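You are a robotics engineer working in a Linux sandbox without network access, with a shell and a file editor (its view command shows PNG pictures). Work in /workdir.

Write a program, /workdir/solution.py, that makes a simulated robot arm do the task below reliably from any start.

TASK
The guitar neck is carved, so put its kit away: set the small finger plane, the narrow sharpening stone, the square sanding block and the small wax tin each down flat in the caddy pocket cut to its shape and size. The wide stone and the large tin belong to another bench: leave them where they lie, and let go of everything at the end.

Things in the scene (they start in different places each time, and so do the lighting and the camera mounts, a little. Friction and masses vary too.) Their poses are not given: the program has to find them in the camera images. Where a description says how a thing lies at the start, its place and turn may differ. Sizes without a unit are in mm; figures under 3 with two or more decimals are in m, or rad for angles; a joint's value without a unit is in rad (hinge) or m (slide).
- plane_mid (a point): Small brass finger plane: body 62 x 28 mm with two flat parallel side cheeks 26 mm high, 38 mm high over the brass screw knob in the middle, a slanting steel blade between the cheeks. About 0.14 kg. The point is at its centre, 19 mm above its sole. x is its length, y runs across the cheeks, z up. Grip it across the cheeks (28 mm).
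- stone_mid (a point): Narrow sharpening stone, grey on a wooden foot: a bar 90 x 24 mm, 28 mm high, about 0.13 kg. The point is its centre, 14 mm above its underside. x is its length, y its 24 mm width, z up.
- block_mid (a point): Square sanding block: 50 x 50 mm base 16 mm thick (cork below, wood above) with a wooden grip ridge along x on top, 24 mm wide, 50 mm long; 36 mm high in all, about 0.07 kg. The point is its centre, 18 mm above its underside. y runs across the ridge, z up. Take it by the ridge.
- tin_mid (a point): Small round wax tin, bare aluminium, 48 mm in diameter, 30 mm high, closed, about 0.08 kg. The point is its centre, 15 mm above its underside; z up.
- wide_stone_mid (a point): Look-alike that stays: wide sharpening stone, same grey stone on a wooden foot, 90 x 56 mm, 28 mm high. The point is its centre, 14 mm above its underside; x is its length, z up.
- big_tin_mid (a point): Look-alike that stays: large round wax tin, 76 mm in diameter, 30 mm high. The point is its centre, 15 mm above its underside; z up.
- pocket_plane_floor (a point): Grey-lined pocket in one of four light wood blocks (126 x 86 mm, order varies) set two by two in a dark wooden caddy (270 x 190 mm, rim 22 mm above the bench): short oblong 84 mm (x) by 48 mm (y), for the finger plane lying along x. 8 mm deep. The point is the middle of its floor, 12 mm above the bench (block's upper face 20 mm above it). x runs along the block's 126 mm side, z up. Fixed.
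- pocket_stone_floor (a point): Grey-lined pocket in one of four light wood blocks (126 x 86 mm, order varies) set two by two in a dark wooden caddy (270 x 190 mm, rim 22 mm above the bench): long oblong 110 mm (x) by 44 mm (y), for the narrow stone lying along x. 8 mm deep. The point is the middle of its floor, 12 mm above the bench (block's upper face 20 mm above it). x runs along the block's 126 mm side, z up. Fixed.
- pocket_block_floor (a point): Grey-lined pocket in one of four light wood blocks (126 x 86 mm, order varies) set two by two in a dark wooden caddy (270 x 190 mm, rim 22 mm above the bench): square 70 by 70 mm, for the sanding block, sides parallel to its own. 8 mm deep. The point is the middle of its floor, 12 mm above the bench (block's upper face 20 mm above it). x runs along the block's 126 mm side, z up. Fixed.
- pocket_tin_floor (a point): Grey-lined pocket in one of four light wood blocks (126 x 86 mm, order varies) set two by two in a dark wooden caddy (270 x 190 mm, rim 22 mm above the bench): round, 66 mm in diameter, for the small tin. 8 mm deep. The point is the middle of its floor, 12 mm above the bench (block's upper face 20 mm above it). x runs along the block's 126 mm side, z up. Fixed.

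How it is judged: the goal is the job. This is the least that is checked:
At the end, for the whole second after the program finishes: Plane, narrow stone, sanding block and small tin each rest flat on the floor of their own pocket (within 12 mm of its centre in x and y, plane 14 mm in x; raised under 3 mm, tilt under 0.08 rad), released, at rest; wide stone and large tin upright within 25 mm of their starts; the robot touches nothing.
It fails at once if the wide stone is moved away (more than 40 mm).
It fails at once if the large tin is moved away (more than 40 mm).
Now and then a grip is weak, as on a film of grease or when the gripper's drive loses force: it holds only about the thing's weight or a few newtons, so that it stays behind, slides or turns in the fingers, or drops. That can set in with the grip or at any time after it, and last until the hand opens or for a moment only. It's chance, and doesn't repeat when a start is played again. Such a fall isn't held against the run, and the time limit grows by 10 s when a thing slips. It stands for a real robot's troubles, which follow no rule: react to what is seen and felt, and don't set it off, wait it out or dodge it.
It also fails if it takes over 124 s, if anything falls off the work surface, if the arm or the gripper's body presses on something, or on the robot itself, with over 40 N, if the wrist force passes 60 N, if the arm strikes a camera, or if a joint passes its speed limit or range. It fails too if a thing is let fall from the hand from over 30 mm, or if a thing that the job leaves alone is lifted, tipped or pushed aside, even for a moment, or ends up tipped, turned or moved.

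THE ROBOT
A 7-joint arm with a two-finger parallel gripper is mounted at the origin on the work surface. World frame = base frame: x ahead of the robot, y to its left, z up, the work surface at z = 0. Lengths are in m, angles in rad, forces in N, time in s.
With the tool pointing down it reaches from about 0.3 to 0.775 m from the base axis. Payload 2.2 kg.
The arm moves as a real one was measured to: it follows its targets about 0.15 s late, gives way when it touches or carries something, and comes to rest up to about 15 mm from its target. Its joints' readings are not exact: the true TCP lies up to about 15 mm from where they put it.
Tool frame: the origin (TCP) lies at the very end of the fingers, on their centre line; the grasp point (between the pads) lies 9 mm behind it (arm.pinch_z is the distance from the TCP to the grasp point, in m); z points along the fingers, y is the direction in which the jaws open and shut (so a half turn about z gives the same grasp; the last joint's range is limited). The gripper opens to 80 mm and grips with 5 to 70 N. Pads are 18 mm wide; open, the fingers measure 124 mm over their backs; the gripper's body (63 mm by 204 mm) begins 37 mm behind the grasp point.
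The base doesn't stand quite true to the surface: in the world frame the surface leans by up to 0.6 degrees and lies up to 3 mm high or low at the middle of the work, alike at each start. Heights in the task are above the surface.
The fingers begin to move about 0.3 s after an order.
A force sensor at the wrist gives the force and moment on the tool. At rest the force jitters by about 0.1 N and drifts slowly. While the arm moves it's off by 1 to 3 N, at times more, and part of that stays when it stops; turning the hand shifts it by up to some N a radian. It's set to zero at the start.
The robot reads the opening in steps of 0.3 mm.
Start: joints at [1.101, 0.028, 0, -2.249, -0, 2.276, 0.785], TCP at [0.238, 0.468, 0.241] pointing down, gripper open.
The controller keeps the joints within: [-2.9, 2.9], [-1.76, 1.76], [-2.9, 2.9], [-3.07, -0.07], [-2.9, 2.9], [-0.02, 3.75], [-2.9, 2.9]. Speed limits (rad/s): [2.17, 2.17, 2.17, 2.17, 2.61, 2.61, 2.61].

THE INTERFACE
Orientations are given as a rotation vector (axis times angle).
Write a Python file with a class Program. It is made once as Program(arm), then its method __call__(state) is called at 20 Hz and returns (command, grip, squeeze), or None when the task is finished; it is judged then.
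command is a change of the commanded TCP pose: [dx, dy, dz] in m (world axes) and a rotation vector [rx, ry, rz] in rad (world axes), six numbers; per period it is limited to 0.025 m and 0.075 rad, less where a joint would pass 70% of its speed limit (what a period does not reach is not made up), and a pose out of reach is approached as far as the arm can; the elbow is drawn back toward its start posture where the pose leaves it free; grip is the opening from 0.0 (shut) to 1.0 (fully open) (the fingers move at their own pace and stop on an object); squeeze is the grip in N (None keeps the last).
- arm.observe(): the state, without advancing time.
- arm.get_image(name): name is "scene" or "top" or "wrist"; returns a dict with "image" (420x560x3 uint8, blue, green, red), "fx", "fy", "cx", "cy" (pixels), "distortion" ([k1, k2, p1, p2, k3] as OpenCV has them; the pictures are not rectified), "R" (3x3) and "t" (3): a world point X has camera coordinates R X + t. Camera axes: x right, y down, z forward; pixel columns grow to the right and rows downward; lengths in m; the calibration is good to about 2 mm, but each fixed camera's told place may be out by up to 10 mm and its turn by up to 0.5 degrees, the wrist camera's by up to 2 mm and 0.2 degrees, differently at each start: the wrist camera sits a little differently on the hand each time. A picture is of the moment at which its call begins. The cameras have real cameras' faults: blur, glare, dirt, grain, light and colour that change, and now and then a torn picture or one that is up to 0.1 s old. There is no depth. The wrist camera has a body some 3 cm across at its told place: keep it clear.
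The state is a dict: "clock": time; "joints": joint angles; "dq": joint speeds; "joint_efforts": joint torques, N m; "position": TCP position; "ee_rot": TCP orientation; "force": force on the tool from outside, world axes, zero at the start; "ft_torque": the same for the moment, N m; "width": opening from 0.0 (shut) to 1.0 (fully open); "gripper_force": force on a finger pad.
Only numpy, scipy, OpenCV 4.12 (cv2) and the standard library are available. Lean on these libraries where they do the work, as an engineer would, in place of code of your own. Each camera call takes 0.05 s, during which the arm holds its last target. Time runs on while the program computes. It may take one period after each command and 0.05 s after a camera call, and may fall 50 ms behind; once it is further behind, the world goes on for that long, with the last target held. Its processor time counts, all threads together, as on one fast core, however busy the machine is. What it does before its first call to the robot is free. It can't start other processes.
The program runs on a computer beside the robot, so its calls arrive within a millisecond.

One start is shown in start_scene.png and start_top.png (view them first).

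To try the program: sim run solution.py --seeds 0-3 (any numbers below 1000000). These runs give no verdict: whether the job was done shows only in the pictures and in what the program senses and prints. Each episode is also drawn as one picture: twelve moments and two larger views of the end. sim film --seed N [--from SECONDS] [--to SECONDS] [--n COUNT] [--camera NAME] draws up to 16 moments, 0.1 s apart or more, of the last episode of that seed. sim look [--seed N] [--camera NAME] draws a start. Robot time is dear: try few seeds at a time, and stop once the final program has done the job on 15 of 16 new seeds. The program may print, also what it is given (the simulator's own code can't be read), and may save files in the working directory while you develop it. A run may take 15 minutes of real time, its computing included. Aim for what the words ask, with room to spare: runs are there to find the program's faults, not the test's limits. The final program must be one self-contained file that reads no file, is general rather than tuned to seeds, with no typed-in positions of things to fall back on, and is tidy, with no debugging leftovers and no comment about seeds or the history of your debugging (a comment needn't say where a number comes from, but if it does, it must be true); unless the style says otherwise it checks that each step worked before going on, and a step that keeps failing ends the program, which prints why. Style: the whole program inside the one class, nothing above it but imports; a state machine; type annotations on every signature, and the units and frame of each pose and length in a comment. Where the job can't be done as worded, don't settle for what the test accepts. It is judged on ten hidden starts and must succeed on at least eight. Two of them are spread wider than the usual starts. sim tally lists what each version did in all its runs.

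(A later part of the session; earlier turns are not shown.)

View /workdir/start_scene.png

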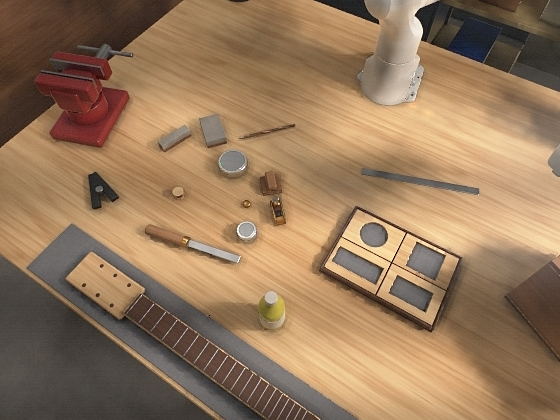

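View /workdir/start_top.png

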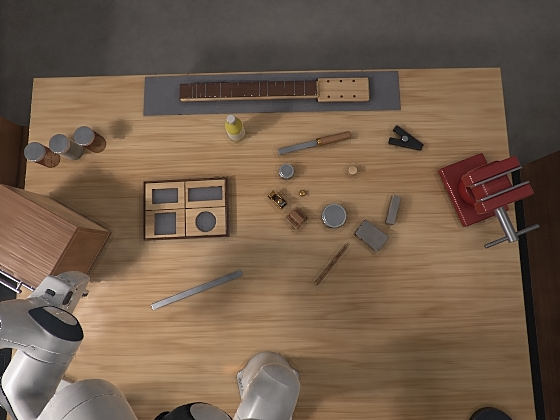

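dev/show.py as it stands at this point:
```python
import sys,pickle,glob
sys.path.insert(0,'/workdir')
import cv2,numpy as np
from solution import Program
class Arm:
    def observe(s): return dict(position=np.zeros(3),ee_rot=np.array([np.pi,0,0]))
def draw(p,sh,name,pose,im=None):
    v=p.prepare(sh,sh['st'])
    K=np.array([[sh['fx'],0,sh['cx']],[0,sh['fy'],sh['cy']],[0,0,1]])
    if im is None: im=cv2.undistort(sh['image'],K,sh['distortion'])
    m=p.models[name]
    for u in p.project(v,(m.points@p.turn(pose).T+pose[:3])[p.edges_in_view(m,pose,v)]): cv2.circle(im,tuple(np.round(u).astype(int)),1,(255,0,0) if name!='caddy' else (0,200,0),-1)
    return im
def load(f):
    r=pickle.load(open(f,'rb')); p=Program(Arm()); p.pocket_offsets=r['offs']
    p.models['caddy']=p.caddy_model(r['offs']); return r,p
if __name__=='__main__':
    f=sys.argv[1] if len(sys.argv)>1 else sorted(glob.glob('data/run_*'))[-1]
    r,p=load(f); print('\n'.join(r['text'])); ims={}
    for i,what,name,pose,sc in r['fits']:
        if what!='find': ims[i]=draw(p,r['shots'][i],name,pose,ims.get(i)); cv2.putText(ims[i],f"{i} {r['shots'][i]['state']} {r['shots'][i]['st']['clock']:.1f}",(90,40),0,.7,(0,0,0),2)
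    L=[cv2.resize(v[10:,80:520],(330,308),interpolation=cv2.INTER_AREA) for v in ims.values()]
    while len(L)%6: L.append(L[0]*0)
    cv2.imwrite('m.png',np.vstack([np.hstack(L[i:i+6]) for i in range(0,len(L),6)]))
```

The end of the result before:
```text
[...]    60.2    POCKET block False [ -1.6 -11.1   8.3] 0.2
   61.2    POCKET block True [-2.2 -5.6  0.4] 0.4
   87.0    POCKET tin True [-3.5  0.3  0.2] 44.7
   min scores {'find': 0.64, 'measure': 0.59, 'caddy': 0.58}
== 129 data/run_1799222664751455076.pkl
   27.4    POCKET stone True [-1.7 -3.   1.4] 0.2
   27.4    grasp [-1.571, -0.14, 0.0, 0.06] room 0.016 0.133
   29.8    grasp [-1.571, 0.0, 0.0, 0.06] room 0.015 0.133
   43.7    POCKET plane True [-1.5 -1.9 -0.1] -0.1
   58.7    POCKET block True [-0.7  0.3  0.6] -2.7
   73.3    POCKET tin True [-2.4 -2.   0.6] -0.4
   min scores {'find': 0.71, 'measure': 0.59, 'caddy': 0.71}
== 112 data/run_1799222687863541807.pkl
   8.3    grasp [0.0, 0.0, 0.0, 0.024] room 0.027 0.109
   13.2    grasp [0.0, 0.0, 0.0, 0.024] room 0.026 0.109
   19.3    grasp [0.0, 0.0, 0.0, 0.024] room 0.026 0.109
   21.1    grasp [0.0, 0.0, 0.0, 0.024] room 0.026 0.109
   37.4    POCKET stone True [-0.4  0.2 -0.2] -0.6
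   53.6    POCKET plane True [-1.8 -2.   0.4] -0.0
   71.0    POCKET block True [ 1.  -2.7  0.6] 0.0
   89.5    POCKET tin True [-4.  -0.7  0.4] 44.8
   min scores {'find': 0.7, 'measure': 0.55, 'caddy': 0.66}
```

```bash
cd /workdir; python3 dev/show.py data/run_1799222673323556583.pkl | sed -n '/approach block/,$p'; cp m.png m2.png; python3 dev/show.py data/run_1799222691848727503.pkl | sed -n '9,$p'
```

View /workdir/m.png

View /workdir/m2.png

```text
43.0 -> approach block w=45.8 err=[ 0.8 -1.8  0.1 -2.7 -8.4 -7.4] z=173.1 F=[-0.2  0.2  0.2]
44.7    measure block [589.5   5.5   6.1 217.8   0. ] 0.59
44.7    grasp [-3.142, 0.0, 0.0, 0.024] room 0.062 0.140
46.5    measure block [590.1   7.5   5.7 218.    0. ] 0.65
46.8 -> grasp block w=42.0 err=[ 1.8  0.4 -1.2 -8.9  3.4  1.4] z=67.1 F=[ 0.   0.  -0.1]
48.8 -> lift block w=23.5 err=[ -1.5   0.1  -0.1  -6.    2.3 -15.5] z=27.1 F=[-0.1  0.2  0.4]
50.0       in hand [  4.5  -1.2 -21.2 180.1   0. ] unmoved 0.55 best [  8.1  -1.  -21.8 179.9   7.4] 0.59
50.0 -> carry block w=23.5 err=[ 0.6 -0.6  2.3 -5.3 -3.7 -6.5] z=55.1 F=[ 0.2  0.  -0.4]
52.2 -> lower block w=23.5 err=[ -7.3  -4.3  -2.7   4.1 -10.1  21. ] z=78.0 F=[-1.   0.9 -0.5]
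53.0    caddy caddy [511.1 269.6   6.4  75.4   0. ] 0.85
53.0       in hand [  4.5  -1.2 -21.2 180.1   0. ] unmoved 0.49 best [  1.5   0.1 -30.3 179.8  -4.3] 0.56
55.3 -> release block w=23.5 err=[ 0.7  0.5 -4.   3.5  2.9 13.7] z=39.0 F=[-2.4 -2.1  9.4]
58.2    caddy caddy [511.4 268.1   7.   75.1   0. ] 0.90
58.2    POCKET block True [-6.4 -0.1  0.9] -0.5
58.2    measure block [450.9 211.4  20.  254.6   0. ] 0.87
58.2    POCKET block True [-6.4 -0.1  0.9] -0.5
58.2    grasp [1.798, 0.0, 0.0, 0.048] room 0.036 0.171
58.2 -> approach tin w=41.7 err=[ 2.9  1.2 -2.2  4.5 -1.1 -4.4] z=173.7 F=[-0.3  0.2  0.2]
60.3    measure tin [718.7 -62.9   7.5   0.    0. ] 0.98
60.3    grasp [1.798, 0.0, 0.0, 0.048] room 0.036 0.171
62.2    measure tin [718.5 -58.1   9.2   0.    0. ] 0.93
62.4 -> grasp tin w=66.1 err=[ -1.1   2.6  -1.8 -12.5  -2.8  -1.8] z=69.2 F=[-0.5  0.   0.2]
64.6 -> lift tin w=47.1 err=[-1.6 -0.1 -1.1 -3.4  0.9 -6.9] z=24.7 F=[-0.3  0.1  0.2]
65.9       in hand [  1.1  -0.8 -16.5   0.    0. ] unmoved 0.73 best [ -1.8  -0.9 -17.8   0.    3.7] 0.81
65.9 -> carry tin w=47.1 err=[-0.7 -0.5  3.2 -2.8 -5.  -6.3] z=50.6 F=[-0.4  0.  -0.8]
68.5 -> lower tin w=47.1 err=[ 3.7  2.7 -3.6 15.  -7.7 -2.9] z=73.9 F=[-0.7  0.6 -0.3]
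69.7    caddy caddy [511.1 269.8   6.5  75.2   0. ] 0.56
69.7       in hand [  1.1  -0.8 -16.5   0.    0. ] unmoved 0.54 best [ -1.5  -1.  -17.4   0.    3.5] 0.61
71.6 -> release tin w=47.1 err=[-0.2  0.3 -3.  -2.3  2.3  6.1] z=35.9 F=[-3.  -1.8  8.1]
74.5    caddy caddy [511.3 267.6   7.1  75.2   0. ] 0.77
74.5    POCKET tin True [-2.4 -2.7  0.1] 44.7
74.5    measure tin [539.5 191.5  19.2 119.9   0. ] 0.62
74.5    POCKET tin True [-2.4 -2.7  0.1] 44.7
74.5 -> end tin w=65.2 err=[ 1.4  1.3 -1.1 -6.3 -3.9 -9.1] z=172.6 F=[-0.6 -0.   0.1]
8.3    grasp [0.0, 0.28, 0.026, 0.024] room 0.017 0.202
8.3 -> approach stone w=80.1 err=[  4.   -0.9  -4.6 -12.4  -5.5  -1.9] z=323.8 F=[-0.3  0.1 -0.4]
11.3    measure stone [690.8  37.8   8.2  34.5   0. ] 1.04
11.3    grasp [0.0, 0.28, 0.026, 0.024] room 0.018 0.202
13.2    measure stone [691.1  39.3   6.3  34.5   0. ] 0.91
13.4 -> grasp stone w=49.0 err=[ -0.4   2.   -2.4  -1.3  -3.4 -10.7] z=70.4 F=[-0.2 -0.3 -0.1]
15.7 -> lift stone w=26.4 err=[-1.8  0.7 -0.9  3.8 -0.2 -7.7] z=21.5 F=[-0.  -0.1 -0.1]
17.0       in hand [-26.6   5.  -17.  -10.8   0. ] unmoved 0.89 best [-28.    4.3 -18.2  -9.9   0.5] 0.91
17.0 -> carry stone w=26.4 err=[-0.4  0.3  3.2  5.4 -5.5 -6.2] z=47.8 F=[-0.1  0.2 -1.2]
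19.0 -> lower stone w=26.4 err=[-10.   -3.4  -1.4  -0.4 -17.7  64. ] z=70.2 F=[-1.4  0.1 -0.7]
20.2    caddy caddy [445.9 215.4   3.6  95.1   0. ] 0.81
20.2       in hand [-26.6   5.  -17.  -10.8   0. ] unmoved 0.64 best [-28.    3.9 -18.8  -9.    0.2] 0.65
22.7 -> release stone w=26.4 err=[-0.6  0.2 -5.2  1.9  1.6  7.2] z=31.3 F=[-1.3 -0.4  5.1]
25.6    caddy caddy [445.9 213.9   3.7  94.9   0. ] 0.91
25.6    POCKET stone True [-0.6 -1.9  0.3] -0.3
25.6    measure stone [497.1 153.4  16.   94.6   0. ] 0.76
25.6    POCKET stone True [-0.6 -1.9  0.3] -0.3
25.6    grasp [-3.142, 0.0, 0.005, 0.028] room 0.031 0.139
25.6 -> approach plane w=44.5 err=[  2.5   1.   -1.3   0.9  -5.9 -11.3] z=169.9 F=[-0.1  0.3 -0.3]
28.1    measure plane [ 667.4 -193.7    6.   189.2    0. ] 0.75
28.1    grasp [-3.142, 0.0, 0.005, 0.028] room 0.030 0.139
30.1    measure plane [ 669.  -191.9    5.8  189.3    0. ] 0.72
30.3 -> grasp plane w=46.1 err=[  0.1   1.7  -1.8  -3.5   1.5 -18.1] z=67.7 F=[-0.4 -0.2 -0.1]
32.5 -> lift plane w=27.7 err=[-1.7  0.7 -0.5 -1.8  2.6 -6.2] z=19.7 F=[-0.5  0.2  0.3]
33.8       in hand [  3.4   0.3 -15.1 180.9   0. ] unmoved 0.38 best [  2.9   0.3 -15.8 180.7  -2.2] 0.39
33.8 -> carry plane w=27.7 err=[-0.5  0.7  3.5 -2.4 -4.6 -6.1] z=46.1 F=[-0.4 -0.3 -2. ]
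38.1 -> lower plane w=27.7 err=[ 11.6   2.1  -4.1  -5.1 -13.1  24.8] z=73.5 F=[-0.4  0.4 -2.3]
38.6    caddy caddy [444.9 215.9   4.7  95.1   0. ] 0.71
38.6       in hand [  3.4   0.3 -15.1 180.9   0. ] unmoved 0.49 best [  3.1   0.2 -14.9 179.8   0. ] 0.49
40.8 -> release plane w=27.7 err=[-0.6 -0.7 -3.4  5.5  1.8 -3.4] z=31.5 F=[-2.2 -1.5  7.8]
43.7    caddy caddy [444.9 214.5   5.2  94.8   0. ] 0.86
43.7    POCKET plane True [-0.1 -2.3  0.4] -0.4
43.7    measure plane [398.1 274.8  17.7 274.3   0. ] 0.82
43.7    POCKET plane True [-0.1 -2.3  0.4] -0.4
43.7    grasp [0.0, 0.0, 0.0, 0.024] room 0.198 0.242
43.7 -> approach block w=45.8 err=[  2.5   0.8  -2.1   7.   -1.8 -13.5] z=171.8 F=[-0.1  0.  -0.1]
46.2    measure block [ 459.6 -254.3    5.2   19.9    0. ] 0.69
46.2    grasp [0.0, 0.0, 0.0, 0.024] room 0.198 0.242
47.8    measure block [ 462.8 -252.7    3.7   20.1    0. ] 0.64
48.0 -> grasp block w=42.0 err=[ 1.4  1.2 -1.9  1.9 -0.7 -2.4] z=67.0 F=[-0.5 -0.3 -0.4]
50.1 -> lift block w=23.5 err=[ -1.7   0.6   0.7  -4.5   6.5 -14.2] z=24.3 F=[-0.4  0.   0.7]
51.4       in hand [  1.7   0.2 -21.8  -0.5   0. ] unmoved 0.59 best [  4.7  -0.1 -24.3  -0.   -8.7] 0.61
51.4 -> carry block w=23.5 err=[ 1.2 -0.3  1.5 -4.1 -0.9 -5.1] z=53.9 F=[-0.2 -0.2 -0.9]
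54.4 -> lower block w=23.5 err=[ 8.8  3.1 -4.8 -5.4  1.6 -6.6] z=77.8 F=[-0.3  0.7 -1.1]
55.0    caddy caddy [446.3 214.    3.   95.1   0. ] 0.82
55.0       in hand [ -8.9   1.6 -26.5  -0.6  26.6] unmoved 0.59 best [ -8.9   1.6 -26.5  -0.6  26.6] 0.84
57.3 -> release block w=23.5 err=[-0.1 -0.2 -3.9  2.1  1.9  5.7] z=38.0 F=[-0.9 -0.4  3.2]
60.2    caddy caddy [446.6 212.3   3.4  95.    0. ] 0.88
60.2    POCKET block False [-2.  -9.5  1.4] 0.5
60.2    POCKET block False [ -1.6 -11.1   8.3] 0.2
60.2    measure block [419.5 144.1  23.6   5.2   0. ] 0.92
60.2    POCKET block False [ -1.6 -11.1   8.3] 0.2
60.2    grasp [0.0, 0.0, 0.0, 0.024] room 0.238 0.244
60.2 -> approach block w=41.7 err=[ 2.7  2.  -2.6  8.8 -1.1 -4.3] z=170.9 F=[-0.3 -0.1 -0.1]
61.2    caddy caddy [446.9 212.2   3.5  94.9   0. ] 0.87
61.2    POCKET block True [-2.2 -5.6  0.4] 0.4
61.2    measure block [414.3 143.   15.9   5.3   0. ] 0.89
61.2    POCKET block True [-2.2 -5.6  0.4] 0.4
61.2    grasp [0.758, 0.0, 0.0, 0.048] room 0.051 0.125
62.9    measure tin [569.7 -48.7  11.3   0.    0. ] 0.99
62.9    grasp [0.758, 0.0, 0.0, 0.048] room 0.048 0.125
64.4    measure tin [569.1 -48.4   5.9   0.    0. ] 0.99
64.6 -> grasp tin w=66.1 err=[ -1.2  -0.5  -2.5   0.4  -2.7 -10.7] z=73.6 F=[-0.  -0.  -0.2]
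67.0 -> lift tin w=47.1 err=[-2.1 -0.7 -0.2 -7.1  0.9 -6.8] z=20.4 F=[ 0.1 -0.1 -0.2]
68.2       in hand [ -3.8  -0.2 -21.5   0.    3.1] unmoved 0.68 best [ -3.8  -0.2 -21.5   0.    3.1] 0.89
68.2 -> set back tin w=47.1 err=[  1.   -1.7   0.3 -10.6  -3.3  -8.6] z=48.7 F=[-0.1 -0.  -1.1]
71.0    grasp [-0.137, 0.0, 0.0, 0.048] room 0.051 0.125
71.0 -> approach tin w=65.2 err=[-0.2  0.4 -6.7 -2.7  1.9 -6.7] z=22.7 F=[ 0.1  0.  -0.2]
73.6    measure tin [565.5 -54.4   3.2  43.8   0. ] 1.01
73.6    grasp [-0.007, 0.0, 0.0, 0.048] room 0.055 0.125
75.2    measure tin [568.  -50.    5.7  43.8   0. ] 1.00
75.4 -> grasp tin w=66.1 err=[ 4.2  4.4 -2.1  9.8 -1.4 -3.1] z=65.2 F=[-0.2 -0.2 -0.3]
77.5 -> lift tin w=47.1 err=[-1.3  0.8  0.   7.1  2.4 -9.5] z=20.0 F=[ 0.   0.  -0.3]
78.8       in hand [ -1.   -0.2 -16.3   0.    0. ] unmoved 0.84 best [ -2.5  -0.3 -17.    0.    2.1] 0.86
78.8 -> carry tin w=47.1 err=[ 0.8  0.6  2.1  6.7 -3.6 -8.6] z=48.3 F=[-0.   0.1 -1. ]
81.4 -> lower tin w=47.1 err=[  2.   -0.4  -6.8 -12.    2.4  17.3] z=81.1 F=[-0.1  0.5 -1. ]
82.1    caddy caddy [445.5 215.4   4.1  94.9   0. ] 0.58
82.1       in hand [ -1.   -0.2 -16.3   0.    0. ] unmoved 0.65 best [ -1.1  -0.2 -16.3   0.    0. ] 0.65
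84.1 -> release tin w=47.1 err=[-0.3  0.4 -2.8  2.9  1.4  7.7] z=34.1 F=[-2.8 -1.2  8.3]
87.0    caddy caddy [445.9 213.7   4.2  94.8   0. ] 0.77
87.0    POCKET tin True [-3.5  0.3  0.2] 44.7
87.0    measure tin [484.4 277.7  16.4  49.5   0. ] 0.59
87.0    POCKET tin True [-3.5  0.3  0.2] 44.7
87.0 -> end tin w=65.2 err=[  1.7   2.3  -0.9   8.2  -3.7 -11. ] z=170.1 F=[ 0.   0.1 -0.1]
```

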